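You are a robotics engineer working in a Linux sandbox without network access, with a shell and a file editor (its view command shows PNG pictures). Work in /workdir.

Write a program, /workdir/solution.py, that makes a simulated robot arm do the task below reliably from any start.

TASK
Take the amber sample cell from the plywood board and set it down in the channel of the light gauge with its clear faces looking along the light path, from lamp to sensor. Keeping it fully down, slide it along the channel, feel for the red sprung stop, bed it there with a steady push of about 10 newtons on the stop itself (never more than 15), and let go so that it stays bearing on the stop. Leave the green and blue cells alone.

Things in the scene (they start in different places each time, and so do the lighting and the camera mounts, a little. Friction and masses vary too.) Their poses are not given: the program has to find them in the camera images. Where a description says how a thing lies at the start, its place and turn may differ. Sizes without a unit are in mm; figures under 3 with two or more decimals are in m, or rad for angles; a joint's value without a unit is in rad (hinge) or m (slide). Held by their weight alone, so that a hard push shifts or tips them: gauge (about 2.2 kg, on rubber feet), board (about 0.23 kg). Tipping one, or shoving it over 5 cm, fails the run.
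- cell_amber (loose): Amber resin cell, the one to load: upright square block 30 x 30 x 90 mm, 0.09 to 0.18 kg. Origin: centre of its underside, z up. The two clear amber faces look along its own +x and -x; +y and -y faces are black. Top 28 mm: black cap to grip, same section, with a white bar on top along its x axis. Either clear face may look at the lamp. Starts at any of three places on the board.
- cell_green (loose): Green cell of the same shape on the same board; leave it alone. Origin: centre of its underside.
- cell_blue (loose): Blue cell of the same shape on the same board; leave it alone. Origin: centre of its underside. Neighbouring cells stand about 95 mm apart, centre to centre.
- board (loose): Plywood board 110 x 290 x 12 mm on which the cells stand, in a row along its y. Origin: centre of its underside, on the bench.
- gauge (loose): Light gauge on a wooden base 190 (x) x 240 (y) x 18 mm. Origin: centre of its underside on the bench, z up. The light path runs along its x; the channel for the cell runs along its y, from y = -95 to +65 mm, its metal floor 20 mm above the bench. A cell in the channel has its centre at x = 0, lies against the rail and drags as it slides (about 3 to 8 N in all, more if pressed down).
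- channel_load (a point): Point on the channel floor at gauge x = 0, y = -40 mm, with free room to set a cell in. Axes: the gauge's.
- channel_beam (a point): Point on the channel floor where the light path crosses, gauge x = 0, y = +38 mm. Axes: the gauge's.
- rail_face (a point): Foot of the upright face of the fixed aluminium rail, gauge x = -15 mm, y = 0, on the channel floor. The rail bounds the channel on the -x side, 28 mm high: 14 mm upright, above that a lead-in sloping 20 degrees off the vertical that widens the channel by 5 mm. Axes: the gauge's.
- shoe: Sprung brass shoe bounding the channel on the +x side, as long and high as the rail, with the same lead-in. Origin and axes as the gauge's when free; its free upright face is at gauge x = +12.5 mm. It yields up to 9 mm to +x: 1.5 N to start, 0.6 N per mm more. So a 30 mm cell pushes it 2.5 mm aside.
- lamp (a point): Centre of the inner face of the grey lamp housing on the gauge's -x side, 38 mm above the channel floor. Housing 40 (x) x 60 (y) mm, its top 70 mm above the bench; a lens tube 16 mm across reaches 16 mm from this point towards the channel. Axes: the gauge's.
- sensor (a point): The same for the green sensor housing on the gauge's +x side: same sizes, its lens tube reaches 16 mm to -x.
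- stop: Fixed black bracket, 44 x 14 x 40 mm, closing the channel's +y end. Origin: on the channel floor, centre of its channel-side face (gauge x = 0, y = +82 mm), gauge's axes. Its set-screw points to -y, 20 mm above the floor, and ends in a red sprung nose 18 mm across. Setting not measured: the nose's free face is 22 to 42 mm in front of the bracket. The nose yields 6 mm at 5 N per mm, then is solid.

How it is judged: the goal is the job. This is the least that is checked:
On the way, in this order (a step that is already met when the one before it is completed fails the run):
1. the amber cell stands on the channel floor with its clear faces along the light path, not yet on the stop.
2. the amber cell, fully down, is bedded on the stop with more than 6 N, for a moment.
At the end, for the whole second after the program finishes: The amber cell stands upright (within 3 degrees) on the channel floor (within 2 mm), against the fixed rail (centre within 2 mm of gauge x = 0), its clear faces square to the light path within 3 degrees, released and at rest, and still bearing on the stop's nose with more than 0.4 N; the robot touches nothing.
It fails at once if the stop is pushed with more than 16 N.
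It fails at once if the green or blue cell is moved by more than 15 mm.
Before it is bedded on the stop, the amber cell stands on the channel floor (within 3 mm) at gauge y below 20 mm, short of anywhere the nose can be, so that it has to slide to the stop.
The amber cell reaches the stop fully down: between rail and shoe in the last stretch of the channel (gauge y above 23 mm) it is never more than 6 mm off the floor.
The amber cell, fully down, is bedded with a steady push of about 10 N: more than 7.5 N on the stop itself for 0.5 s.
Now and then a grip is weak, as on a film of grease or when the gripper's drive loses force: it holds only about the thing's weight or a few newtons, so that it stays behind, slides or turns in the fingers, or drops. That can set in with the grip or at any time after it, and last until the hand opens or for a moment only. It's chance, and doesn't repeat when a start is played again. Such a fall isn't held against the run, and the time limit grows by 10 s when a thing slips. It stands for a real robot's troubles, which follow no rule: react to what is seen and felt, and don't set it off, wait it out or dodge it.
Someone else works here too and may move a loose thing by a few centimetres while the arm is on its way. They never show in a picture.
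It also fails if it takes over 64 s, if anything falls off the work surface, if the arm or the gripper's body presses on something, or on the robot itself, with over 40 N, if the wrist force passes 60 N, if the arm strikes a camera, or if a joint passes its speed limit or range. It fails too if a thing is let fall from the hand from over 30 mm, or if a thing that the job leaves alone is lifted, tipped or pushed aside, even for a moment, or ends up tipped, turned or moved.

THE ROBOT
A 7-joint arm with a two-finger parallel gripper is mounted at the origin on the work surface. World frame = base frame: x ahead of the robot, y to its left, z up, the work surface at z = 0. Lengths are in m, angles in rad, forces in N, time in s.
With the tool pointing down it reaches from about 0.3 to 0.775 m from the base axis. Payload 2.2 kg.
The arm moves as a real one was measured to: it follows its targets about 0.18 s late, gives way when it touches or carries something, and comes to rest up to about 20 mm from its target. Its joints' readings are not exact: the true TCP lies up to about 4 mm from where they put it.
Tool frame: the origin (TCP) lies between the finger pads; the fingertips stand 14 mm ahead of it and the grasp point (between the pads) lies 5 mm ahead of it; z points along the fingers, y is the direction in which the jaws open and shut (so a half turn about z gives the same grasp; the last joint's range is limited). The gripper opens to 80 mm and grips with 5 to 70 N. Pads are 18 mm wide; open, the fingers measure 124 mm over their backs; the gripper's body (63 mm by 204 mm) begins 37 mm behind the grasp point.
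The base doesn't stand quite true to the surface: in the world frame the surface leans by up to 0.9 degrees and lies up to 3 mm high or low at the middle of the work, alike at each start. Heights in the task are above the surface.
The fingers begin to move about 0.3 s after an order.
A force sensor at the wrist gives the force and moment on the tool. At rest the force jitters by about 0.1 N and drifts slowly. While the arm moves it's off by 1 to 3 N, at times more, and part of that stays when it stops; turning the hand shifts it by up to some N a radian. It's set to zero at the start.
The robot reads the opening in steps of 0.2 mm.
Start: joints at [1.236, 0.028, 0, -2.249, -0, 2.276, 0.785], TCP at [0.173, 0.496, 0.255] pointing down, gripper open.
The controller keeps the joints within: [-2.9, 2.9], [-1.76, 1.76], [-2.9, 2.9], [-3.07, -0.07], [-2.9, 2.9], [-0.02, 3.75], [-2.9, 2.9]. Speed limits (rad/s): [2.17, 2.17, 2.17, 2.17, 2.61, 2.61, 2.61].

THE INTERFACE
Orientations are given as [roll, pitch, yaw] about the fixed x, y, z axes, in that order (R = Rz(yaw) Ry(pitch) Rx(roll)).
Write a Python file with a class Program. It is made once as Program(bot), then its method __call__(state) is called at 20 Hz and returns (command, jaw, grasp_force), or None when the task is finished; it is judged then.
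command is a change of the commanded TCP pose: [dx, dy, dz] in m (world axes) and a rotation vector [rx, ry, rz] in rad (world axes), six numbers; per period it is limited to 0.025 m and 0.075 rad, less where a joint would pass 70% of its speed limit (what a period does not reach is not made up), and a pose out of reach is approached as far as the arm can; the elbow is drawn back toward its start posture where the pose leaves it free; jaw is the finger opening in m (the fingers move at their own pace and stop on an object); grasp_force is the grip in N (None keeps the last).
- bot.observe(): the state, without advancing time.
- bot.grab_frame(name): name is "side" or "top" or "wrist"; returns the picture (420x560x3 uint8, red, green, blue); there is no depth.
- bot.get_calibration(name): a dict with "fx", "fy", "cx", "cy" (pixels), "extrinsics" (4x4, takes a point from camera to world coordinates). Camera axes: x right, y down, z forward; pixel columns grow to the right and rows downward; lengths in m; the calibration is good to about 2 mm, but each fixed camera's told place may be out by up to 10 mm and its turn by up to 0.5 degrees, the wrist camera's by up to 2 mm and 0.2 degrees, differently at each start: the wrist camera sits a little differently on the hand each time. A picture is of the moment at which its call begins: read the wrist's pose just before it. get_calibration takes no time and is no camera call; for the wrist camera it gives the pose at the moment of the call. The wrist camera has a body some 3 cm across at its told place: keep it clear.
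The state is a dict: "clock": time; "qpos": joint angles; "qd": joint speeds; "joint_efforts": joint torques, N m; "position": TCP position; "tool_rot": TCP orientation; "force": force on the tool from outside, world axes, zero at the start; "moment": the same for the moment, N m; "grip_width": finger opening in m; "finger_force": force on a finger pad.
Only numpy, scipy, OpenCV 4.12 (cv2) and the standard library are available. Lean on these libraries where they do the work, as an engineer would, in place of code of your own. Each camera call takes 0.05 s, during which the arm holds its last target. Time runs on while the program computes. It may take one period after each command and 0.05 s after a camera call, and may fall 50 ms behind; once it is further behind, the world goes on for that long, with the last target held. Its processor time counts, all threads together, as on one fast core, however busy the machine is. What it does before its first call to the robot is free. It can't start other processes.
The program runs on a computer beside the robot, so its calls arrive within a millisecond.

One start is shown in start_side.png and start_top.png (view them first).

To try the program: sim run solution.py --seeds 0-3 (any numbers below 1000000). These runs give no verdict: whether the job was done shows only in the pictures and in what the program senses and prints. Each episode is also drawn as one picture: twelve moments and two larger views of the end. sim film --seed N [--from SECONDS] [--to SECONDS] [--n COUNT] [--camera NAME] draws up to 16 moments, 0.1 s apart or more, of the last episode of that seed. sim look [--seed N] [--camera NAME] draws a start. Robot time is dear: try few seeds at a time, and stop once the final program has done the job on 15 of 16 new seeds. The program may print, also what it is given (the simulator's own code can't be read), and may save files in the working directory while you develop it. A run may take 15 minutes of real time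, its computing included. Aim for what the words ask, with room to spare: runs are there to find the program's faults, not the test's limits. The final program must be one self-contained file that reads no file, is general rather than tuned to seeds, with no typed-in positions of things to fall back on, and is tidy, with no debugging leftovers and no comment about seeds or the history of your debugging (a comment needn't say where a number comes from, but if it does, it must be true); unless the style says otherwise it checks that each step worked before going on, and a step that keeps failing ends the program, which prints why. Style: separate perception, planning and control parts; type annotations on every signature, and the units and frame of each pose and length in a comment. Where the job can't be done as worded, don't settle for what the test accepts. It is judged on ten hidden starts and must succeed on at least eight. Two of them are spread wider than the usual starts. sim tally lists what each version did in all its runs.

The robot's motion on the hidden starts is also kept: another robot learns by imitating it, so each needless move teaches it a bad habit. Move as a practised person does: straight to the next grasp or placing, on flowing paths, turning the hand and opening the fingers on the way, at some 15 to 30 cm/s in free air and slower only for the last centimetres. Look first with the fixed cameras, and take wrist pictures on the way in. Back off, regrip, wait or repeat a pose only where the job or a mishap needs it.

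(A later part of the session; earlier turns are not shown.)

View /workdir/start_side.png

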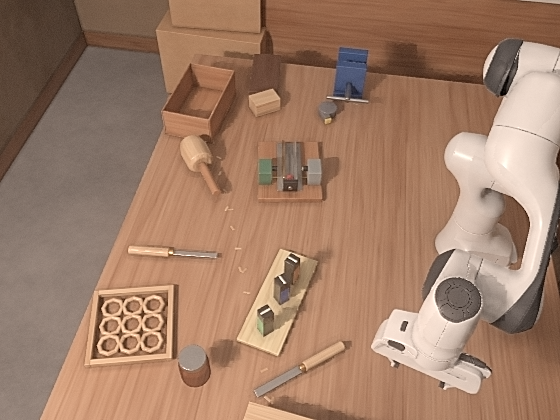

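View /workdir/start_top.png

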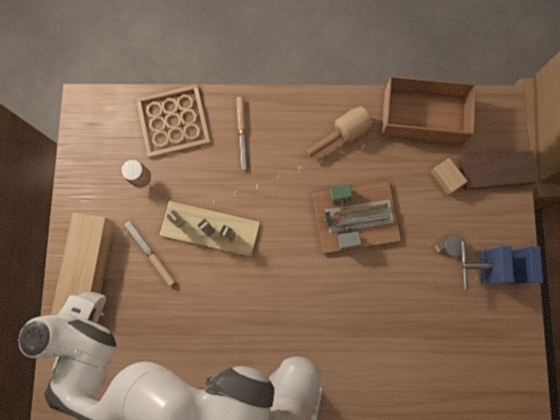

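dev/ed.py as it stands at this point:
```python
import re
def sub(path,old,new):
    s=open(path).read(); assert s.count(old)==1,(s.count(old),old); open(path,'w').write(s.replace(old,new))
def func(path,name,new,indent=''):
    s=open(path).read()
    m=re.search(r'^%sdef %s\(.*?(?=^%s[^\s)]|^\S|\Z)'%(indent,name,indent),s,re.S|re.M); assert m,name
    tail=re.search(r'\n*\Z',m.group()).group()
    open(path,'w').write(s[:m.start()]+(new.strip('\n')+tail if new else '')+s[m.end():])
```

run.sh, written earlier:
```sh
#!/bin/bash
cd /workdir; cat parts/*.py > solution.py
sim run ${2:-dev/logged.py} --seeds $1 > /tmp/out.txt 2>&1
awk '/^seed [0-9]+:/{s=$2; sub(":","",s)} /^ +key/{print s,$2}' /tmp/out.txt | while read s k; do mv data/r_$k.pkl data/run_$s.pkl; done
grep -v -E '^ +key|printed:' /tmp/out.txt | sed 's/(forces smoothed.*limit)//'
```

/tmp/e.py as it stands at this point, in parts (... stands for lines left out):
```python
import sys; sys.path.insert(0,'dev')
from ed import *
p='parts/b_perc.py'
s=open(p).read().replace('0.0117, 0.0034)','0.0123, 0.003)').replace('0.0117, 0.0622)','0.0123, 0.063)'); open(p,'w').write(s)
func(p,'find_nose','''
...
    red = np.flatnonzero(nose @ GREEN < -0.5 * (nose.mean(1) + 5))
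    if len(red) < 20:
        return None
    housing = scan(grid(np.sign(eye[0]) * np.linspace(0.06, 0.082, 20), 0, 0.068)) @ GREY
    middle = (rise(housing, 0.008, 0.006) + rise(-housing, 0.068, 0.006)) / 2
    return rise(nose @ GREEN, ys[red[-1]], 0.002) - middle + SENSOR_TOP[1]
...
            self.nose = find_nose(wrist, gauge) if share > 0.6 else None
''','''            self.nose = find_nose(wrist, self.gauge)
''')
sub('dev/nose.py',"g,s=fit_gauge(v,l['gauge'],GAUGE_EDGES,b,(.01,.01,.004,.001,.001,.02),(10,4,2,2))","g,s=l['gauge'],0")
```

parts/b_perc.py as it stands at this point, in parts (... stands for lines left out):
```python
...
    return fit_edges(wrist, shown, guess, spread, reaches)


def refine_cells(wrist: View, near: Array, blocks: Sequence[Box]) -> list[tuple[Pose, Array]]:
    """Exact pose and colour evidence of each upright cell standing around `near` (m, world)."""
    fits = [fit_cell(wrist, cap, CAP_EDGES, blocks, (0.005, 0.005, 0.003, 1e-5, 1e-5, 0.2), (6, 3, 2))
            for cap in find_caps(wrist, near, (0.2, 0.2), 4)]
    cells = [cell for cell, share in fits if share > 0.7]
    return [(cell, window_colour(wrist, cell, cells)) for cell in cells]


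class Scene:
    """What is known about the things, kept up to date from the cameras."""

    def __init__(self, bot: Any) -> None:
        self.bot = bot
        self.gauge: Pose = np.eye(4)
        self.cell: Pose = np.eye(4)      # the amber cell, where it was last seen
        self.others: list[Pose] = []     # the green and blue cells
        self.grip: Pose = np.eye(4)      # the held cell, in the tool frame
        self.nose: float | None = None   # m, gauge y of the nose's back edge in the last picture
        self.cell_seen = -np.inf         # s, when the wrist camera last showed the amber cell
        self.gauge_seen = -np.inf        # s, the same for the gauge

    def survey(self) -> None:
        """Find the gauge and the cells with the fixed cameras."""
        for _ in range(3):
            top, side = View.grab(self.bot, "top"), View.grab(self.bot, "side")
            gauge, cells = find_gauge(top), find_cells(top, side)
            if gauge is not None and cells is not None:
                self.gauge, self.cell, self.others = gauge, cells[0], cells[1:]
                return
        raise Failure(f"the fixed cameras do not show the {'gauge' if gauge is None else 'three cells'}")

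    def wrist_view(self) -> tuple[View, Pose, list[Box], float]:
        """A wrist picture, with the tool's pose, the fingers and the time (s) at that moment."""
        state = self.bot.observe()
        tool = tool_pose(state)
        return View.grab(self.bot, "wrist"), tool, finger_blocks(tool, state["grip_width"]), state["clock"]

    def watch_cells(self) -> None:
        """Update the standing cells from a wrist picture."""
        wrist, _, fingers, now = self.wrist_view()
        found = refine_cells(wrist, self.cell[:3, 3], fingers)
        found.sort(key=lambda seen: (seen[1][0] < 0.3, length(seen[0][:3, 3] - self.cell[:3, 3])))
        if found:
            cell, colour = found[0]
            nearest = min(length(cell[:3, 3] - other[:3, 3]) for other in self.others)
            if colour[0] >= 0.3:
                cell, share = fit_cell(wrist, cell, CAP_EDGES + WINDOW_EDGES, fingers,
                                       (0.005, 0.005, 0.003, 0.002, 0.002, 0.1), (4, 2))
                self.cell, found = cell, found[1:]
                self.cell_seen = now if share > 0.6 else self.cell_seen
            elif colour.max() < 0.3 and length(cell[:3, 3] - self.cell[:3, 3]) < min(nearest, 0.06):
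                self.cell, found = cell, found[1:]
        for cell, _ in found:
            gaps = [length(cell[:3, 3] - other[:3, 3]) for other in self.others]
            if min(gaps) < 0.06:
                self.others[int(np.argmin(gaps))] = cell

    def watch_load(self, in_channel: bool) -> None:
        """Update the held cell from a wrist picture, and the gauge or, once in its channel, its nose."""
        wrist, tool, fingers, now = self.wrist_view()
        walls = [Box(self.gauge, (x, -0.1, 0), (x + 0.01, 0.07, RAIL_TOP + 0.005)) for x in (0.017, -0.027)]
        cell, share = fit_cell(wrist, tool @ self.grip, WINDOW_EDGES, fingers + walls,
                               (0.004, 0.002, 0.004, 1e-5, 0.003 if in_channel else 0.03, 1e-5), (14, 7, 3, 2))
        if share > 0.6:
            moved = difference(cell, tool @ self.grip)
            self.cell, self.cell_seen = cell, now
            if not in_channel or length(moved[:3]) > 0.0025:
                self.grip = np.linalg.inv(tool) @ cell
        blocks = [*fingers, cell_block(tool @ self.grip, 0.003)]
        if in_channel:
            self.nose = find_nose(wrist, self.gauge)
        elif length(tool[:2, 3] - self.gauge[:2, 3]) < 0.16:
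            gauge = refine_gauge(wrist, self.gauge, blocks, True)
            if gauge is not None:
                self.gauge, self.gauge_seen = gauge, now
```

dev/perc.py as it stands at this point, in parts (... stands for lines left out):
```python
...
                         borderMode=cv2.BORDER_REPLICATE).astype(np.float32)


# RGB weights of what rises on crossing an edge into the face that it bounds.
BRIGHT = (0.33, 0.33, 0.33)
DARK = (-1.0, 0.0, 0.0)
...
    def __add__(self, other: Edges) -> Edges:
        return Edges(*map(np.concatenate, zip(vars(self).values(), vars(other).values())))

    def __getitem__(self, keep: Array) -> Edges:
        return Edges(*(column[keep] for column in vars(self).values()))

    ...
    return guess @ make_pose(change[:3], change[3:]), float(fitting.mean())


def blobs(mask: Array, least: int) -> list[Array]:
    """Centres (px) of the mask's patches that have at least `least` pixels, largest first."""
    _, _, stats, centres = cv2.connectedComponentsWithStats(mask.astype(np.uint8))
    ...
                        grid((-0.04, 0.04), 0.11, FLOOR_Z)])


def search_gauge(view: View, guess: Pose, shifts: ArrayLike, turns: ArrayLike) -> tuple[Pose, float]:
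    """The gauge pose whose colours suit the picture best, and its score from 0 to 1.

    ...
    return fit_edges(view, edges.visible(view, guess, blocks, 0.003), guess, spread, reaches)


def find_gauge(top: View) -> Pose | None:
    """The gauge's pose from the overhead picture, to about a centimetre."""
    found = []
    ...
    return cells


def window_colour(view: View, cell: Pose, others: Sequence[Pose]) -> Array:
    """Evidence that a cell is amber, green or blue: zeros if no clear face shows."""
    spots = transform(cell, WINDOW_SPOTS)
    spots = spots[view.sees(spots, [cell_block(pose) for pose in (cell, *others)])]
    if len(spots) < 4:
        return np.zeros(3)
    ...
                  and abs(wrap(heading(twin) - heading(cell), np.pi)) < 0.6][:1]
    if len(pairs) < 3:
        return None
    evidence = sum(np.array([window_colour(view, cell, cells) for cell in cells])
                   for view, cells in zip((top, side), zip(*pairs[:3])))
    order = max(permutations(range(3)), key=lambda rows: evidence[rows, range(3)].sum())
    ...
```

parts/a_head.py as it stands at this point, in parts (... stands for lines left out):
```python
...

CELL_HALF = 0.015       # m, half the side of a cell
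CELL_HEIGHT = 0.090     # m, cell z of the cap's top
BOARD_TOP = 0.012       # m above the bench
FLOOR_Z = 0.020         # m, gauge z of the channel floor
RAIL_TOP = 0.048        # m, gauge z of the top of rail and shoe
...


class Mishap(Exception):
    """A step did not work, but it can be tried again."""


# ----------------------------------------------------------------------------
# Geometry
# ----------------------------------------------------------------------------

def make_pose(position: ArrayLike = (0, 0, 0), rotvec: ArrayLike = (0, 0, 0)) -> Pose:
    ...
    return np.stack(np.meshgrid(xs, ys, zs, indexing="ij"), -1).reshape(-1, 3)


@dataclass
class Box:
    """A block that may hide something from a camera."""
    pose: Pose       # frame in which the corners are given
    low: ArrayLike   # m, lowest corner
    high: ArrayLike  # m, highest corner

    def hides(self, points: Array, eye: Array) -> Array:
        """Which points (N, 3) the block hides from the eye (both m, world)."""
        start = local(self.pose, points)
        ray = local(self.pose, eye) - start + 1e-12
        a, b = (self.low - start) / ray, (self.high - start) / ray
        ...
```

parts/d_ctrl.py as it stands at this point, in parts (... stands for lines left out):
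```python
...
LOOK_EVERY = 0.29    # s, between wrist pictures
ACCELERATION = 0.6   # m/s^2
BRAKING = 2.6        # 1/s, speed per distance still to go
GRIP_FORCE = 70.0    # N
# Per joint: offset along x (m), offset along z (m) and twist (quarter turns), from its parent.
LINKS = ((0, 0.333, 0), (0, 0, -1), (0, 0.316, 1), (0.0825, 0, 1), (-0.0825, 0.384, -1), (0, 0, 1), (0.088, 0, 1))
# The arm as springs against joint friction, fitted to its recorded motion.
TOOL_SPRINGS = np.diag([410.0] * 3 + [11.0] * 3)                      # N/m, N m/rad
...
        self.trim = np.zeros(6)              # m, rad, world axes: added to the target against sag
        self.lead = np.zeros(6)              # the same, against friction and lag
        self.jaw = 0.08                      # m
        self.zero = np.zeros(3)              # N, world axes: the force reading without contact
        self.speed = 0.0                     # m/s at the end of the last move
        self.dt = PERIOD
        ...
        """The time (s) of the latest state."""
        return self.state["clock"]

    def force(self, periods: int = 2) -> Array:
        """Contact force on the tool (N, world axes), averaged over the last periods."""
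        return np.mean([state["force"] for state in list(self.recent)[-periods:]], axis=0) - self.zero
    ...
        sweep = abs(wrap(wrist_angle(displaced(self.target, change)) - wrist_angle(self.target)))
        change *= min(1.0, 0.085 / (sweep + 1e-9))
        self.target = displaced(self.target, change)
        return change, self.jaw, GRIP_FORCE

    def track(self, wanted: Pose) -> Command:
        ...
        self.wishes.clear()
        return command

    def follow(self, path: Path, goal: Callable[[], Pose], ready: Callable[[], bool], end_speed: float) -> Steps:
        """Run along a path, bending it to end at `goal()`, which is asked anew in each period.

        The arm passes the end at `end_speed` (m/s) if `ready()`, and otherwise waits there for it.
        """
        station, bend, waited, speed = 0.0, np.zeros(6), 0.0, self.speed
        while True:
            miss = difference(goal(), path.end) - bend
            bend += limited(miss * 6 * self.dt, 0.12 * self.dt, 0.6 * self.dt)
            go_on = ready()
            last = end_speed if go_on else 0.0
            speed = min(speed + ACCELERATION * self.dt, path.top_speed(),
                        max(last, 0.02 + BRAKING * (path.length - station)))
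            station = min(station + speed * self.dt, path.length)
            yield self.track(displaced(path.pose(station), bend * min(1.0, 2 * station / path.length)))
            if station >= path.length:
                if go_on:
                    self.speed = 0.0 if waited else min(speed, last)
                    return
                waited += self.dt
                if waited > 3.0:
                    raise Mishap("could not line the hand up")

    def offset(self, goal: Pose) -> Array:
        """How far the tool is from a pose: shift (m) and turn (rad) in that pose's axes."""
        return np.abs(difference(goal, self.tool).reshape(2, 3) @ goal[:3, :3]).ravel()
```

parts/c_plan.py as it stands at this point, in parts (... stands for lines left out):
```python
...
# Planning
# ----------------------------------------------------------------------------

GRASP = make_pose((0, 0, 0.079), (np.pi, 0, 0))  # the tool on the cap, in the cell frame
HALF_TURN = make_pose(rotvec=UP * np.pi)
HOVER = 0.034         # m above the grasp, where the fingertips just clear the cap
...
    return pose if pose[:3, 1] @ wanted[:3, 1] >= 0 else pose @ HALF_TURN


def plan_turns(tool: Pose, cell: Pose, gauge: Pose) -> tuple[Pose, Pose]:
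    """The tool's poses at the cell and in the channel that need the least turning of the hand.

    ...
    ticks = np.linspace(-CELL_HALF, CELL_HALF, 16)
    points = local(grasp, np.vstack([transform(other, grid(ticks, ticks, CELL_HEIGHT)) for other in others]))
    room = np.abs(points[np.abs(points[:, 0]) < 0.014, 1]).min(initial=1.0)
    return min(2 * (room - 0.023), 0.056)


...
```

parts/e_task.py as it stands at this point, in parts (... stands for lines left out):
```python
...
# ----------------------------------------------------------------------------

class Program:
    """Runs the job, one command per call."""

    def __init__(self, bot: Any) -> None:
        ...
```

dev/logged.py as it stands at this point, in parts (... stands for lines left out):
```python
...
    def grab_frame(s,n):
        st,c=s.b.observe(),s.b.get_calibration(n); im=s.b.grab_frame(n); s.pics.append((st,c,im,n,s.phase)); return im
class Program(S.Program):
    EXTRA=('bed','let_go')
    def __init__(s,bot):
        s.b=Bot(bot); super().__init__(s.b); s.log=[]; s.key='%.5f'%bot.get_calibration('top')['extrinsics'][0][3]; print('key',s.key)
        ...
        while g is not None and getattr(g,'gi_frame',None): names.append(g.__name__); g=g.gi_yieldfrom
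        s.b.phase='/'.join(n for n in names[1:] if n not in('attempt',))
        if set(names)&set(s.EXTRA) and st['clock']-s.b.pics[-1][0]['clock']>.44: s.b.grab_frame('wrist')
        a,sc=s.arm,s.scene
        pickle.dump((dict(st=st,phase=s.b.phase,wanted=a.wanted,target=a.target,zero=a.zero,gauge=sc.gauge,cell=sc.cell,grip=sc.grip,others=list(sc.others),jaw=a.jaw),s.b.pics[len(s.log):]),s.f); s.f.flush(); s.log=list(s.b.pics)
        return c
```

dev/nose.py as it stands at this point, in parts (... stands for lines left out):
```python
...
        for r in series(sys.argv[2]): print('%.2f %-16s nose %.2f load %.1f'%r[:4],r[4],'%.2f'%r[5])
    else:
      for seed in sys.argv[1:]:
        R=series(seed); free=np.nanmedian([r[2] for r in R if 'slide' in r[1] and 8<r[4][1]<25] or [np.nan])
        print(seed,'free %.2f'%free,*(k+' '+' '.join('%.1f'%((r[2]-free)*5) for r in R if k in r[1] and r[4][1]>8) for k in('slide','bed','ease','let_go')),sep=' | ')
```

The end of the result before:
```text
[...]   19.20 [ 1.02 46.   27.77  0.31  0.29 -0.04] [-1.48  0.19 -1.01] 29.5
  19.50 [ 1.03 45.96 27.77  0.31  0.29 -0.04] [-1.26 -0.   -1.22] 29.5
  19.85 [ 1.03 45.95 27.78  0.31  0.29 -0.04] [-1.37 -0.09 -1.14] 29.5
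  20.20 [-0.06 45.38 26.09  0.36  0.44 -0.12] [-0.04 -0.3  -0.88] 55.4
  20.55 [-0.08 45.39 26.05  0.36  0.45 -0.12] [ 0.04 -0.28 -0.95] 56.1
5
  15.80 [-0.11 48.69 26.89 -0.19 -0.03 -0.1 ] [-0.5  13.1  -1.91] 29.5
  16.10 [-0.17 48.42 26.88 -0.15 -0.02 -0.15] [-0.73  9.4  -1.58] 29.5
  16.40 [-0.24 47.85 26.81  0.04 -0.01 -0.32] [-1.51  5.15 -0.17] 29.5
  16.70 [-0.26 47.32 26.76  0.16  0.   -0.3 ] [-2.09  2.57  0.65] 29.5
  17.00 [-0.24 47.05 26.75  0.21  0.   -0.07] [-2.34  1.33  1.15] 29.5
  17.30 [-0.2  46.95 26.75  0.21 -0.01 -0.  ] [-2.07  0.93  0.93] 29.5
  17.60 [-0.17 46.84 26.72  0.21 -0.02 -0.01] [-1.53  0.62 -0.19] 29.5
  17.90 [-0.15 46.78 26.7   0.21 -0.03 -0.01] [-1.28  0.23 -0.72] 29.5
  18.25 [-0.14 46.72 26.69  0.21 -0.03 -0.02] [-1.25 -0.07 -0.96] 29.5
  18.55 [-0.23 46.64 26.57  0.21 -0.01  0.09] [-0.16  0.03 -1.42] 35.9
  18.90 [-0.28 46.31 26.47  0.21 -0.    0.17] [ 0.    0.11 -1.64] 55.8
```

```bash
cd /workdir; cat > /tmp/e.py <<'E'
import sys; sys.path.insert(0,'dev')
from ed import *
p='parts/b_perc.py'
s=open(p).read(); s=s[:s.index('def refine_cells(')]
s+='''def refine_cells(wrist: View, near: Array, blocks: Sequence[Box]) -> list[tuple[Pose, Array]]:
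    """Exact pose and colour evidence of each upright cell standing around `near` (m, world)."""
    fits = [fit_cell(wrist, cap, CAP_EDGES, blocks, (0.005, 0.005, 0.005, 1e-5, 1e-5, 0.2), (6, 3, 2))
            for cap in find_caps(wrist, near, (0.2, 0.2), 4)]
    cells = [cell for cell, share in fits if share > 0.7]
    return [(cell, window_colour(wrist, cell, [*blocks, *map(cell_block, cells)])) for cell in cells]


def find_held(wrist: View, guess: Pose, blocks: Sequence[Box]) -> Pose | None:
    """Pose of the amber cell between the fingers, even if it has slid or turned on the pads."""
    spread = (0.004, 0.002, 0.004, 0.0005, 0.03, 1e-5)
    cell, share = fit_cell(wrist, guess, WINDOW_EDGES, blocks, spread, (14, 7, 3, 2))
    if share < 0.85:
        slips = grid(np.linspace(-0.006, 0.006, 5), np.linspace(-0.022, 0.022, 19), np.linspace(-0.45, 0.45, 25))
        turns = Rotation.from_euler("y", slips[:, 2:]).as_matrix()
        poses = np.tile(np.eye(4), (len(slips), 1, 1))
        poses[:, :3, :3], poses[:, :3, 3] = turns, CAP_CENTRE - turns @ CAP_CENTRE
        poses[:, (0, 2), 3] += slips[:, :2]
        shown = WINDOW_EDGES.visible(wrist, guess, [*blocks, cell_block(guess)], 0.001)
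        guess = guess @ poses[edge_scores(wrist, shown[::3], guess @ poses, 0.0014).argmax()]
        cell, share = fit_cell(wrist, guess, WINDOW_EDGES, blocks, spread, (7, 3, 2))
    return cell if share > 0.8 else None


class Scene:
    """What is known about the things, kept up to date from the cameras."""

    def __init__(self, bot: Any) -> None:
        self.bot = bot
        self.gauge: Pose = np.eye(4)
        self.cell: Pose = np.eye(4)      # the amber cell, where it was last seen
        self.others: list[Pose] = []     # the green and blue cells
        self.cell_seen = -np.inf         # s, when the wrist camera last showed the amber cell standing
        self.gauge_seen = -np.inf        # s, when it last showed the gauge

    def survey(self) -> None:
        """Find the gauge and the cells with the fixed cameras."""
        for _ in range(3):
            top, side = View.grab(self.bot, "top"), View.grab(self.bot, "side")
            gauge, cells = find_gauge(top), find_cells(top, side)
            gauge = find_gauge(side) if gauge is None else gauge
            if gauge is not None and cells is not None:
                self.gauge, self.cell, self.others = gauge, cells[0], cells[1:]
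                return
        raise Failure(f"the fixed cameras do not show the {'gauge' if gauge is None else 'three cells'}")

    def glance(self) -> Glance:
        """Take a wrist picture."""
        state = self.bot.observe()
        tool = tool_pose(state)
        return Glance(View.grab(self.bot, "wrist"), tool, finger_blocks(tool, state["grip_width"]), state["clock"])

    def update_cells(self, glance: Glance) -> None:
        """Update the standing cells. Only its colour confirms the amber one."""
        blocks = glance.fingers + wall_blocks(self.gauge)
        found = refine_cells(glance.view, self.cell[:3, 3], blocks)
        found.sort(key=lambda seen: (seen[1][0] < 0.3, distance(seen[0], self.cell)))
        for rank, (cell, colour) in enumerate(found):
            gaps = [distance(cell, other) for other in self.others]
            if rank == 0 and colour[0] >= 0.3:
                self.cell, share = fit_cell(glance.view, cell, CAP_EDGES + WINDOW_EDGES, blocks,
                                            (0.005, 0.005, 0.005, 0.004, 0.004, 0.1), (5, 3, 2))
                self.cell_seen = glance.time if share > 0.6 else self.cell_seen
            elif rank == 0 and colour.max() < 0.3 and distance(cell, self.cell) < min(*gaps, 0.06):
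                self.cell = cell
            elif min(gaps) < 0.06 or distance(cell, self.cell) < 0.12:
                stale = [distance(other, self.cell) < 0.025 for other in self.others]
                self.others[int(np.argmin(np.where(stale, 0.06, gaps)))] = cell

    def update_gauge(self, glance: Glance, grip: Pose) -> None:
        """Update the gauge, seen past the held cell (`grip`: its pose in the tool frame)."""
        gauge = refine_gauge(glance.view, self.gauge, [*glance.fingers, cell_block(glance.tool @ grip, 0.003)])
        if gauge is not None:
            self.gauge, self.gauge_seen = gauge, glance.time

    def see_grip(self, glance: Glance, grip: Pose) -> Pose | None:
        """The held cell's pose in the tool frame, given the last one, if it shows."""
        cell = find_held(glance.view, glance.tool @ grip, glance.fingers + wall_blocks(self.gauge))
        if cell is None:
            return None
        self.cell = cell
        return np.linalg.inv(glance.tool) @ cell

    def cell_in_channel(self) -> bool:
        """Whether the amber cell stands between rail and shoe, its clear faces along the light path."""
        cell = np.linalg.inv(self.gauge) @ self.cell
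        x, y, z = cell[:3, 3]
        return abs(x) < 0.007 and -0.095 < y < 0.06 and z < RAIL_TOP - 0.003 and abs(cell[0, 0]) > 0.9


'''
open(p,'w').write(s)
sub(p,'''# RGB weights of what rises''','''@dataclass
class Glance:
    """A wrist picture, with how the hand stood when it was taken."""
    view: View
    tool: Pose
    fingers: list[Box]
    time: float  # s


# RGB weights of what rises''')
sub(p,'def blobs(','''def edge_scores(view: View, edges: Edges, poses: Array, margin: float) -> Array:
    """For each of many poses (M, 4, 4), the contrast between `margin` (m) inside and outside the edges."""
    inside, outside = (view.colours(view.project((edges.points + offset * edges.inward)
                                                 @ poses[:, :3, :3].transpose(0, 2, 1) + poses[:, None, :3, 3]))
                       for offset in (margin, -margin))
    steps = np.einsum("mnc,nc->mn", inside - outside, edges.contrast) / (inside[..., 0] + outside[..., 0] + 20)
    return np.clip(steps, -0.3, 0.3).mean(1)


def blobs(''')
sub(p,'keep: Array) -> Edges','keep: Array | slice) -> Edges')
sub(p,'def search_gauge(','''def wall_blocks(gauge: Pose) -> list[Box]:
    """Rail, shoe and lens tubes with a margin, as they hide the foot of a cell in the channel."""
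    return [*(Box(gauge, (x, -0.1, 0), (x + 0.008, 0.07, RAIL_TOP + 0.008)) for x in (0.019, -0.027)),
            *(Box(gauge, *corners) for corners in GAUGE_BLOCKS[2:4])]


def search_gauge(''')
sub(p,'def window_colour(view: View, cell: Pose, others: Sequence[Pose])','def window_colour(view: View, cell: Pose, blocks: Sequence[Box])')
sub(p,'[cell_block(pose) for pose in (cell, *others)]','[*blocks, cell_block(cell)]')
sub(p,'window_colour(view, cell, cells) for cell in cells])','window_colour(view, cell, [*map(cell_block, cells)]) for cell in cells])')
sub(p,'0.06, 0.082, 20), 0, 0.068)','0.06, 0.082, 20), 0, 0.067)')
func(p,'find_gauge','''
def find_gauge(view: View) -> Pose | None:
    """The gauge's pose from a fixed camera's picture, to about a centimetre."""
    found = []
    for pixel in blobs(is_green(cv2.blur(view.image, (3, 3))), 40)[:6]:
        guess = make_pose(view.back_project(pixel, HOUSING_TOP) - SENSOR_TOP)
        found.append(search_gauge(view, guess, (-0.008, 0, 0.008), np.radians(np.arange(0, 360, 5))))
    pose, score = max(found, key=lambda result: result[1], default=(None, 0.0))
    if score < 0.7:
        return None
    return fit_gauge(view, pose, GAUGE_EDGES, [], (0.01, 0.01, 1e-5, 1e-5, 1e-5, 0.1), (3, 2))[0]
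''')
p='parts/a_head.py'
sub(p,'BOARD_TOP =','CAP_CENTRE = np.array([0.0, 0.0, 0.075])  # m, cell frame: the point between the pads\nBOARD_TOP =')
sub(p,'def grid(','''def distance(a: Pose, b: Pose) -> float:
    """Horizontal distance (m) between two poses."""
    return length(a[:2, 3] - b[:2, 3])


def grid(''')
sub(p,'''tried again."""
''','''tried again."""


class Lost(Mishap):
    """The amber cell is not between the fingers, and has to be looked for."""
''')
p='parts/d_ctrl.py'
sub(p,'return change, self.jaw, GRIP_FORCE','return change, self.jaw, self.squeeze')
sub(p,'''        self.zero = np.zeros(3) ''','''        self.squeeze = GRIP_FORCE            # N
        self.zero = np.zeros(3) ''')
func(p,'follow','''
    def follow(self, path: Path, goal: Callable[[], Pose], ready: Callable[[], bool],
               end_speed: float) -> Generator[Command, None, bool]:
        """Run along a path, bending it to end at `goal()`, which is asked anew in each period.

        The arm passes the end at `end_speed` (m/s) if `ready()`; otherwise it waits there for
        that, for a while. Returns whether it got ready.
        """
        station, bend, waited = 0.0, np.zeros(6), 0.0
        while waited < 2.5:
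            miss = difference(goal(), path.end) - bend
            bend += limited(miss * 6 * self.dt, 0.12 * self.dt, 0.6 * self.dt)
            self.speed = min(self.speed + ACCELERATION * self.dt, path.top_speed(),
                             max(end_speed, 0.02 + BRAKING * (path.length - station)))
            station = min(station + self.speed * self.dt, path.length)
            yield self.track(displaced(path.pose(station), bend * min(1.0, 2 * station / path.length)))
            if station >= path.length:
                if ready():
                    self.speed = min(self.speed, end_speed)
                    return True
                self.speed, waited = 0.0, waited + self.dt
        return False

    def move(self, end: Pose, corners: Sequence[Array] = (), guard: float = np.inf) -> Steps:
        """Go to a pose through corner points (m, world); an upward force over `guard` (N) stops it."""
        def goal() -> Pose:
            if self.force()[2] > guard:
                self.wanted, self.speed = self.tool, 0.0
                raise Lost("a finger met something on the way down")
            return end

        yield from self.follow(Path(self.wanted, corners, end, (0.0, 0.0)), goal, lambda: True, 0.0)

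    def hold(self, pose: Pose, seconds: float) -> Steps:
        """Stay at a pose for a time (s)."""
        for _ in range(round(seconds / PERIOD)):
            yield self.track(pose)

    def close(self, squeeze: float) -> Steps:
        """Close the fingers with a force (N) until they stop."""
        self.jaw, self.squeeze, began = 0.0, squeeze, self.now
        while self.now - began < 2.0 and (
                self.now - began < 0.5 or self.recent[-2]["grip_width"] - self.width > 0.0003):
            yield self.track(self.wanted)

    def open(self, opening: float) -> Steps:
        """Open the fingers towards a width (m) until they are clear of a cell, with the arm still."""
        self.jaw, began = opening, self.now
        while self.width < min(opening - 0.002, 0.042):
            if self.now - began > 2.0:
                raise Failure("the fingers do not open")
            yield self.send(self.target)
''','    ')
sub(p,'''    def force(self''','''    @property
    def width(self) -> float:
        """The fingers' opening (m)."""
        return self.state["grip_width"]

    def force(self''')
p='parts/c_plan.py'
sub(p,'''    return min(2 * (room - 0.023), 0.056)''','''    return float(np.clip(2 * (room - 0.023), 0.038, 0.056))''')
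sub(p,'GRASP = make_pose((0, 0, 0.079), (np.pi, 0, 0))','GRASP = make_pose(CAP_CENTRE + 0.005 * UP, (np.pi, 0, 0))')
E
python3 /tmp/e.py
cat > parts/e_task.py <<'E'
# ----------------------------------------------------------------------------
# Control: the steps of the job
# ----------------------------------------------------------------------------

TRIES = 5
BEDDING_FORCE = 10.0  # N on the stop itself
BEDDING_TIME = 1.1    # s
RESTING_DRAG = 0.7    # share of the sliding drag that still acts while the cell creeps onto the stop


class Program:
    """Runs the job, one command per call."""

    def __init__(self, bot: Any) -> None:
        self.scene, self.arm = Scene(bot), Arm(bot)
        self.grip: Pose = np.eye(4)          # the held cell, in the tool frame
        self.place: Pose = np.eye(4)         # planned pose of the tool over the channel
        self.sound: Pose = np.eye(4)         # the tool's pose while the grip was last sound
        self.airborne = False                # whether the cell would fall if let go
        self.free_nose: float | None = None  # m, gauge y of the nose's back edge before it is touched
        self.steps = self.job()

    def __call__(self, state: State) -> Command | None:
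        self.arm.sense(state)
        try:
            return next(self.steps, None)
        except Failure as failure:
            print(f"Stopped: {failure}.")
            return None

    def job(self) -> Steps:
        """The whole job; after a mishap, it goes on from wherever the cell is."""
        self.scene.survey()
        take, reason = self.pick, ""
        for _ in range(TRIES):
            try:
                yield from take()
                if not self.scene.cell_in_channel():
                    yield from self.carry()
                yield from self.set_down()
                drag = yield from self.slide()
                yield from self.bed(drag)
                yield from self.ease_off()
                yield from self.let_go()
                print("Done: the amber cell is bedded on the stop and released.")
                return
            except Mishap as mishap:
                take, reason = self.retrieve if isinstance(mishap, Lost) else self.regrip, str(mishap)
                print(f"Mishap at {self.arm.now:.1f} s: {reason}.")
        raise Failure(f"{TRIES} tries failed; in the last, {reason}")

    # Taking the cell

    def pick(self) -> Steps:
        """Go to the standing amber cell, correcting the aim on the way in, and grip its cap."""
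        arm, scene = self.arm, self.scene
        planned, self.place = plan_turns(arm.wanted, scene.cell, scene.gauge)

        def grasp() -> Pose:
            return nearest_twin(scene.cell @ GRASP, planned)

        def hover() -> Pose:
            if distance(arm.tool, scene.cell) < 0.16 and arm.look_due():
                scene.update_cells(scene.glance())
            arm.jaw = plan_opening(grasp(), scene.others)
            return raised(grasp(), HOVER)

        def lined_up() -> bool:
            offset, slack = arm.offset(grasp()), 0.35 * (arm.jaw / 2 - CELL_HALF)
            return (arm.now - scene.cell_seen < 0.7 and abs(arm.width - arm.jaw) < 0.004
                    and offset[0] < 0.005 and offset[1] < slack and offset[5] < 0.06)

        end = raised(planned, HOVER)
        corners = [raised(end, 0.06)[:3, 3]] if distance(arm.wanted, end) > 0.02 else []
        if not (yield from arm.follow(Path(arm.wanted, corners, end, (0.0, 0.055)), hover, lined_up, 0.06)):
            raise Lost("the amber cell is not where it was expected")
        arm.tare()
        yield from self.grip_cap(grasp())

    def grip_cap(self, grasp: Pose) -> Steps:
        """Move the open fingers to a grasp, close them and check the grip."""
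        arm = self.arm
        yield from arm.move(grasp, guard=7.0)
        yield from arm.close(GRIP_FORCE)
        self.grip, self.sound, self.airborne = np.linalg.inv(GRASP), grasp, False
        if arm.width < 0.025:
            raise Lost("the fingers closed on nothing")
        if arm.width > 0.033:
            raise Lost("the fingers did not close squarely on the cap")
        if max(state["finger_force"] for state in arm.recent) < 0.3 * GRIP_FORCE:
            raise Mishap("the grip is weak")
        grip = self.scene.see_grip(self.scene.glance(), self.grip)
        if grip is None:
            raise Lost("the amber face does not show between the fingers")
        self.grip = grip

    def carry(self) -> Steps:
        """Lift the cell over the others and bring it down to the channel's lead-in."""
        arm, scene = self.arm, self.scene

        def entry() -> Pose:
            cell = nearest_twin(scene.gauge @ make_pose(ENTRY), self.place @ self.grip)
            return cell @ np.linalg.inv(self.grip)

        def watched() -> Pose:
            if arm.width < 0.025:
                raise Lost("the cell slipped out of the fingers")
            self.sound = tool_pose(arm.recent[-3])
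            if distance(arm.tool, scene.gauge) < 0.16 and arm.look_due():
                glance = scene.glance()
                grip = scene.see_grip(glance, self.grip)
                self.grip = self.grip if grip is None else grip
                scene.update_gauge(glance, self.grip)
            return entry()

        def lined_up() -> bool:
            miss = np.abs(self.foot() + 0.15 * arm.velocity() @ scene.gauge[:3, :3] - ENTRY)
            return (arm.now - scene.gauge_seen < 0.7 and miss[0] < 0.002 and miss[1] < 0.012
                    and arm.offset(entry())[3:].max() < 0.03)

        self.airborne, start, end = True, arm.wanted, entry()
        corners = [np.append(pose[:2, 3], CARRY_Z + GRASP[2, 3]) for pose in (start, end)]
        if not (yield from arm.follow(Path(start, corners, end, (0.08, 0.06)), watched, lined_up, 0.04)):
            raise Mishap("the cell could not be lined up with the channel")

    # Working in the channel

    def foot(self) -> Array:
        """The centre of the held cell's underside (m, gauge frame)."""
        return local(self.scene.gauge, (self.arm.tool @ self.grip)[:3, 3])

    def load(self) -> Array:
        """The force with which the hand pushes the cell (N, gauge axes)."""
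        return -self.arm.force() @ self.scene.gauge[:3, :3]

    def check_grip(self) -> Glance | None:
        """Raise a mishap if the cell has moved in the fingers. Returns the picture, if one was due."""
        arm = self.arm
        if arm.width < 0.025:
            raise Lost("the cell slipped out of the fingers")
        if arm.width > 0.031 or max(arm.recent[k]["finger_force"] for k in (-1, -2)) < 0.25 * GRIP_FORCE:
            raise Mishap("the grip gave way")
        glance = self.scene.glance() if arm.look_due() else None
        grip = self.scene.see_grip(glance, self.grip) if glance else None
        if grip is not None and has_shifted(grip, self.grip, 0.004, 0.05):
            raise Mishap("the cell slid in the fingers")
        self.sound = tool_pose(arm.recent[-3])
        return glance

    def drive(self, velocity: ArrayLike) -> Command:
        """Drive the cell's foot at a velocity (m/s, gauge axes), keeping it square to the gauge."""
        cell, gauge = self.arm.tool @ self.grip, self.scene.gauge
        attitude = nearest_twin(gauge, cell) @ np.linalg.inv(self.grip)
        return self.arm.comply(gauge[:3, :3] @ velocity, attitude, cell[:3, 3])

    def push(self, speed: float, down: float = 2.0) -> Command:
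        """Drive the cell along gauge y (m/s), lightly against the rail and pressed down (N)."""
        load = self.load()
        return self.drive((-0.0025 * (load[0] + 0.5), speed, -0.003 * (load[2] + down)))

    def set_down(self) -> Steps:
        """Press the cell down between rail and shoe until it is felt to stand on the floor."""
        arm, began, self.airborne = self.arm, self.arm.now, False
        while True:
            foot = self.foot()
            if foot[2] > RAIL_TOP - 0.001 and self.airborne_force_free(began):
                arm.tare()
            load, height = self.load(), foot[2] - FLOOR_Z
            self.airborne = foot[2] > RAIL_TOP - 0.009
            if height < 0.005 and -load[2] > 7 and arm.velocity()[2] > -0.004:
                break
            if -load[2] > 18 or arm.now - began > 6:
                raise Mishap("the cell did not go down to the channel floor")
            if not self.airborne:
                self.check_grip()
            across = 1.5 * (ENTRY[0] - foot[0]) * self.airborne - 0.002 * load[0]
            yield self.drive((across, 0, -np.interp(height, (0.008, 0.015), (0.014, 0.04))))
        if has_shifted(self.grip, np.linalg.inv(GRASP), 0.009, 0.09):
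            raise Mishap("the cell sits too far askew in the fingers to be pushed")

    def airborne_force_free(self, began: float) -> bool:
        return self.arm.now == began or length(self.load()) < 1.5

    def slide(self) -> Generator[Command, None, float]:
        """Slide the cell until the push rises above its drag. Returns the drag (N)."""
        arm, began = self.arm, self.arm.now
        while self.foot()[1] > STOP_Y[0] - 0.012 and arm.now - began < 4:
            self.check_grip()
            yield self.push(-0.03)
        trail, sightings, floor = [], [], self.foot()[2]
        while True:
            (_, y, z), push, glance = self.foot(), self.load()[1], self.check_grip()
            trail.append((y, push))
            if glance and y > 0:
                sightings.append((y, find_nose(glance.view, self.scene.gauge)))
            behind = [force for place, force in trail if y - 0.012 < place < y - 0.003]
            if y > STOP_Y[0] - 0.004 and behind and push > np.median(behind) + 3 and length(arm.velocity()) < 0.007:
                self.free_nose = next((nose for place, nose in sightings[::-1] if place < y - 0.0015), None)
                return float(np.median(behind))
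            if z > floor + 0.004:
                raise Mishap("the cell rose off the channel floor")
            if push > 16 or y > STOP_Y[1] + 0.008 or arm.now - began > 14:
                raise Mishap("the stop was not felt where it should be")
            yield self.push(np.interp(y, (STOP_Y[0] - 0.025, STOP_Y[0] - 0.01), (0.045, 0.013)))

    def bed(self, drag: float) -> Steps:
        """Hold the cell on the stop with the bedding force, on top of its drag (N)."""
        arm, began, met, held = self.arm, self.arm.now, self.foot()[1], 0.0
        while held < BEDDING_TIME:
            self.check_grip()
            if self.foot()[1] > met + 0.005 or arm.now - began > 7:
                raise Mishap("the push on the stop did not become steady")
            miss = BEDDING_FORCE + RESTING_DRAG * drag - self.load()[1]
            held = held + arm.dt if abs(miss) < 1.5 else 0.0
            yield self.push(np.clip(0.005 * miss, -0.014, 0.014))
        print(f"Bedded with a push of {self.load()[1]:.1f} N; the sliding drag was {drag:.1f} N.")

    def ease_off(self) -> Steps:
        """Take the push away, then the grip, so that the nose does not throw the cell back."""
        arm, began, bedded = self.arm, self.arm.now, self.foot()[1]
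        while self.load()[1] > 0.7 and self.foot()[1] > bedded - 0.0026 and arm.now - began < 4:
            yield self.push(-np.clip(0.004 * self.load()[1], 0.008, 0.04), 1.3)
        for arm.squeeze in np.geomspace(GRIP_FORCE, LIGHT_GRIP, 7):
            yield self.push(0.0, 1.3)

    def let_go(self) -> Steps:
        """Open the fingers, see that the nose stays pressed in, and lift the hand clear."""
        arm, scene = self.arm, self.scene
        self.sound = arm.tool
        yield from arm.open(0.056)
        glance = scene.glance()
        nose = find_nose(glance.view, scene.gauge)
        if nose is None or self.free_nose is None:
            print("The nose does not show, so its bearing on the cell is unchecked.")
        elif nose - self.free_nose < 0.00015:
            raise Mishap("the cell came off the stop")
        else:
            print(f"The nose stays pressed in by {1000 * (nose - self.free_nose):.2f} mm.")
        yield from arm.move(raised(arm.tool, 0.06))
        yield from arm.hold(arm.wanted, LAG)

    # Recovering from mishaps

    def regrip(self) -> Steps:
        """Take the load off a cell that stands between the fingers, and grip it afresh."""
        arm, scene = self.arm, self.scene
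        if self.airborne:
            return
        arm.wanted = self.sound
        yield from arm.hold(self.sound, 0.5)
        yield from arm.open(min(plan_opening(arm.tool, scene.others), 0.046))
        if scene.see_grip(scene.glance(), self.grip) is None:
            raise Lost("the cell no longer stands between the fingers")
        yield from arm.hold(self.sound, 0.15)
        arm.tare()
        yield from self.grip_cap(scene.cell @ GRASP)

    def retrieve(self) -> Steps:
        raise Failure("todo")
        yield
E
cat > /tmp/e.py <<'E'
import sys; sys.path.insert(0,'dev')
from ed import *
sub('parts/d_ctrl.py','GRIP_FORCE = 70.0    # N\n','GRIP_FORCE = 70.0    # N\nLIGHT_GRIP = 5.0     # N, with which a cell can turn between the pads\n')
sub('parts/c_plan.py','def plan_turns(','''def has_shifted(cell: Pose, before: Pose, shift: float, turn: float) -> bool:
    """Whether the cap has moved by over `shift` (m) or `turn` (rad); both poses in the same frame."""
    return (length(transform(cell, CAP_CENTRE) - transform(before, CAP_CENTRE)) > shift
            or length(difference(cell, before)[3:]) > turn)


def plan_turns(''')
sub('dev/logged.py','grip=sc.grip','grip=s.grip')
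sub('dev/logged.py',"EXTRA=('bed','let_go')","EXTRA=()")
sub('dev/logged.py',"        a,sc=s.arm","        if c is None: s.b.phase='end'; s.b.grab_frame('wrist')\n        a,sc=s.arm")
sub('dev/nose.py',"""free=np.nanmedian([r[2] for r in R if 'slide' in r[1] and 8<r[4][1]<25] or [np.nan])""","""yb=[r[4][1] for r in R if 'bed' in r[1]] or [0]; free=([np.nan]+[r[2] for r in R if 'slide' in r[1] and r[4][1]<yb[-1]-3.4])[-1]""")
E
python3 /tmp/e.py; dev/run.sh 4-9 | grep -v drawn; python3 dev/nose.py 4 5 6 7 8 9; python3 dev/an.py 8
```

View /workdir/pics/p.png

```text
seed 4: ran (5.6 s)
  peaks : {'wrist_N': 1.95, 'joint_speed': 0.36}
    Mishap at 4.2 s: the amber face does not show between the fingers.
    Stopped: todo.
seed 5: ran (7.1 s)
  peaks : {'wrist_N': 3.05, 'joint_speed': 0.28}
    Traceback (most recent call last):
      File "/workdir/dev/logged.py", line 14, in __call__
        try: c=super().__call__(st)
               ~~~~~~~~~~~~~~~~^^^^
      File "solution.py", line 901, in __call__
        return next(self.steps, None)
      File "solution.py", line 914, in job
        yield from self.carry()
      File "solution.py", line 998, in carry
        if not (yield from arm.follow(Path(start, corners, end, (0.08, 0.06)), watched, lined_up, 0.04)):
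                ^^^^^^^^^^^^^^^^^^^^^^^^^^^^^^^^^^^^^^^^^^^^^^^^^^^^^^^^^^^^^^^^^^^^^^^^^^^^^^^^^^^^^^^
      File "solution.py", line 828, in follow
        miss = difference(goal(), path.end) - bend
                          ~~~~^^
      File "solution.py", line 988, in watched
        scene.update_gauge(glance, self.grip)
        ~~~~~~~~~~~~~~~~~~^^^^^^^^^^^^^^^^^^^
      File "solution.py", line 594, in update_gauge
        gauge = refine_gauge(glance.view, self.gauge, [*glance.fingers, cell_block(glance.tool @ grip, 0.003)])
    TypeError: refine_gauge() missing 1 required positional argument: 'empty'
seed 6: ran (6.9 s)
  peaks : {'wrist_N': 2.39, 'joint_speed': 0.31}
    Traceback (most recent call last):
      File "/workdir/dev/logged.py", line 14, in __call__
        try: c=super().__call__(st)
               ~~~~~~~~~~~~~~~~^^^^
      File "solution.py", line 901, in __call__
        return next(self.steps, None)
      File "solution.py", line 914, in job
        yield from self.carry()
      File "solution.py", line 998, in carry
        if not (yield from arm.follow(Path(start, corners, end, (0.08, 0.06)), watched, lined_up, 0.04)):
                ^^^^^^^^^^^^^^^^^^^^^^^^^^^^^^^^^^^^^^^^^^^^^^^^^^^^^^^^^^^^^^^^^^^^^^^^^^^^^^^^^^^^^^^
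      File "solution.py", line 828, in follow
        miss = difference(goal(), path.end) - bend
                          ~~~~^^
      File "solution.py", line 988, in watched
        scene.update_gauge(glance, self.grip)
        ~~~~~~~~~~~~~~~~~~^^^^^^^^^^^^^^^^^^^
      File "solution.py", line 594, in update_gauge
        gauge = refine_gauge(glance.view, self.gauge, [*glance.fingers, cell_block(glance.tool @ grip, 0.003)])
    TypeError: refine_gauge() missing 1 required positional argument: 'empty'
seed 7: ran (7.5 s)
  peaks : {'wrist_N': 2.79, 'joint_speed': 0.27}
    Traceback (most recent call last):
      File "/workdir/dev/logged.py", line 14, in __call__
        try: c=super().__call__(st)
               ~~~~~~~~~~~~~~~~^^^^
      File "solution.py", line 901, in __call__
        return next(self.steps, None)
      File "solution.py", line 914, in job
        yield from self.carry()
      File "solution.py", line 998, in carry
        if not (yield from arm.follow(Path(start, corners, end, (0.08, 0.06)), watched, lined_up, 0.04)):
                ^^^^^^^^^^^^^^^^^^^^^^^^^^^^^^^^^^^^^^^^^^^^^^^^^^^^^^^^^^^^^^^^^^^^^^^^^^^^^^^^^^^^^^^
      File "solution.py", line 828, in follow
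        miss = difference(goal(), path.end) - bend
                          ~~~~^^
      File "solution.py", line 988, in watched
        scene.update_gauge(glance, self.grip)
        ~~~~~~~~~~~~~~~~~~^^^^^^^^^^^^^^^^^^^
      File "solution.py", line 594, in update_gauge
        gauge = refine_gauge(glance.view, self.gauge, [*glance.fingers, cell_block(glance.tool @ grip, 0.003)])
    TypeError: refine_gauge() missing 1 required positional argument: 'empty'
seed 8: ran (5.6 s)
  peaks : {'wrist_N': 2.04, 'joint_speed': 0.31}
    Mishap at 4.2 s: the cell slipped out of the fingers.
    Stopped: todo.
seed 9: ran (7.1 s)
  peaks : {'wrist_N': 1.73, 'joint_speed': 0.33}
    Mishap at 5.8 s: the amber cell is not where it was expected.
    Stopped: todo.
6 run
4 | free nan | slide  | bed  | ease  | let_go 
5 | free nan | slide  | bed  | ease  | let_go 
6 | free nan | slide  | bed  | ease  | let_go 
7 | free nan | slide  | bed  | ease  | let_go 
8 | free nan | slide  | bed  | ease  | let_go 
9 | free nan | slide  | bed  | ease  | let_go 
/workdir/dev/plot.py:7: RuntimeWarning: All-NaN slice encountered
  lo,hi=np.nanmin(Y),np.nanmax(Y); hi+=1e-6;
Traceback (most recent call last):
  File "/workdir/dev/an.py", line 27, in <module>
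    plot('pics/p.png',t,[('vel mm/s',np.gradient(g('position'),t,axis=0)*1e3),('trim',[difference(l['target'],l['wanted'])[:3]*1e3 for l in L]),('foot x, y/10, z-20',(near*np.c_[rp[:,0],rp[:,1]/10,rp[:,2]-20]).clip(-6,6)),('cell rot',(near*rp[:,3:]).clip(-4,4)),
    ~~~~^^^^^^^^^^^^^^^^^^^^^^^^^^^^^^^^^^^^^^^^^^^^^^^^^^^^^^^^^^^^^^^^^^^^^^^^^^^^^^^^^^^^^^^^^^^^^^^^^^^^^^^^^^^^^^^^^^^^^^^^^^^^^^^^^^^^^^^^^^^^^^^^^^^^^^^^^^^^^^^^^^^^^^^^^^^^^^^^^^^^^^^^^^^^^^^^^^^^^^^^^^^^^^^^^^^^^^^^^^^^^^^^^^^^^^^^^^^^^^^^^^^^^^^^^^^^^^
  File "/workdir/dev/plot.py", line 10, in plot
    for v in np.arange(np.ceil(lo/st)*st,hi,st):
             ~~~~~~~~~^^^^^^^^^^^^^^^^^^^^^^^^^
ValueError: arange: cannot compute length
```

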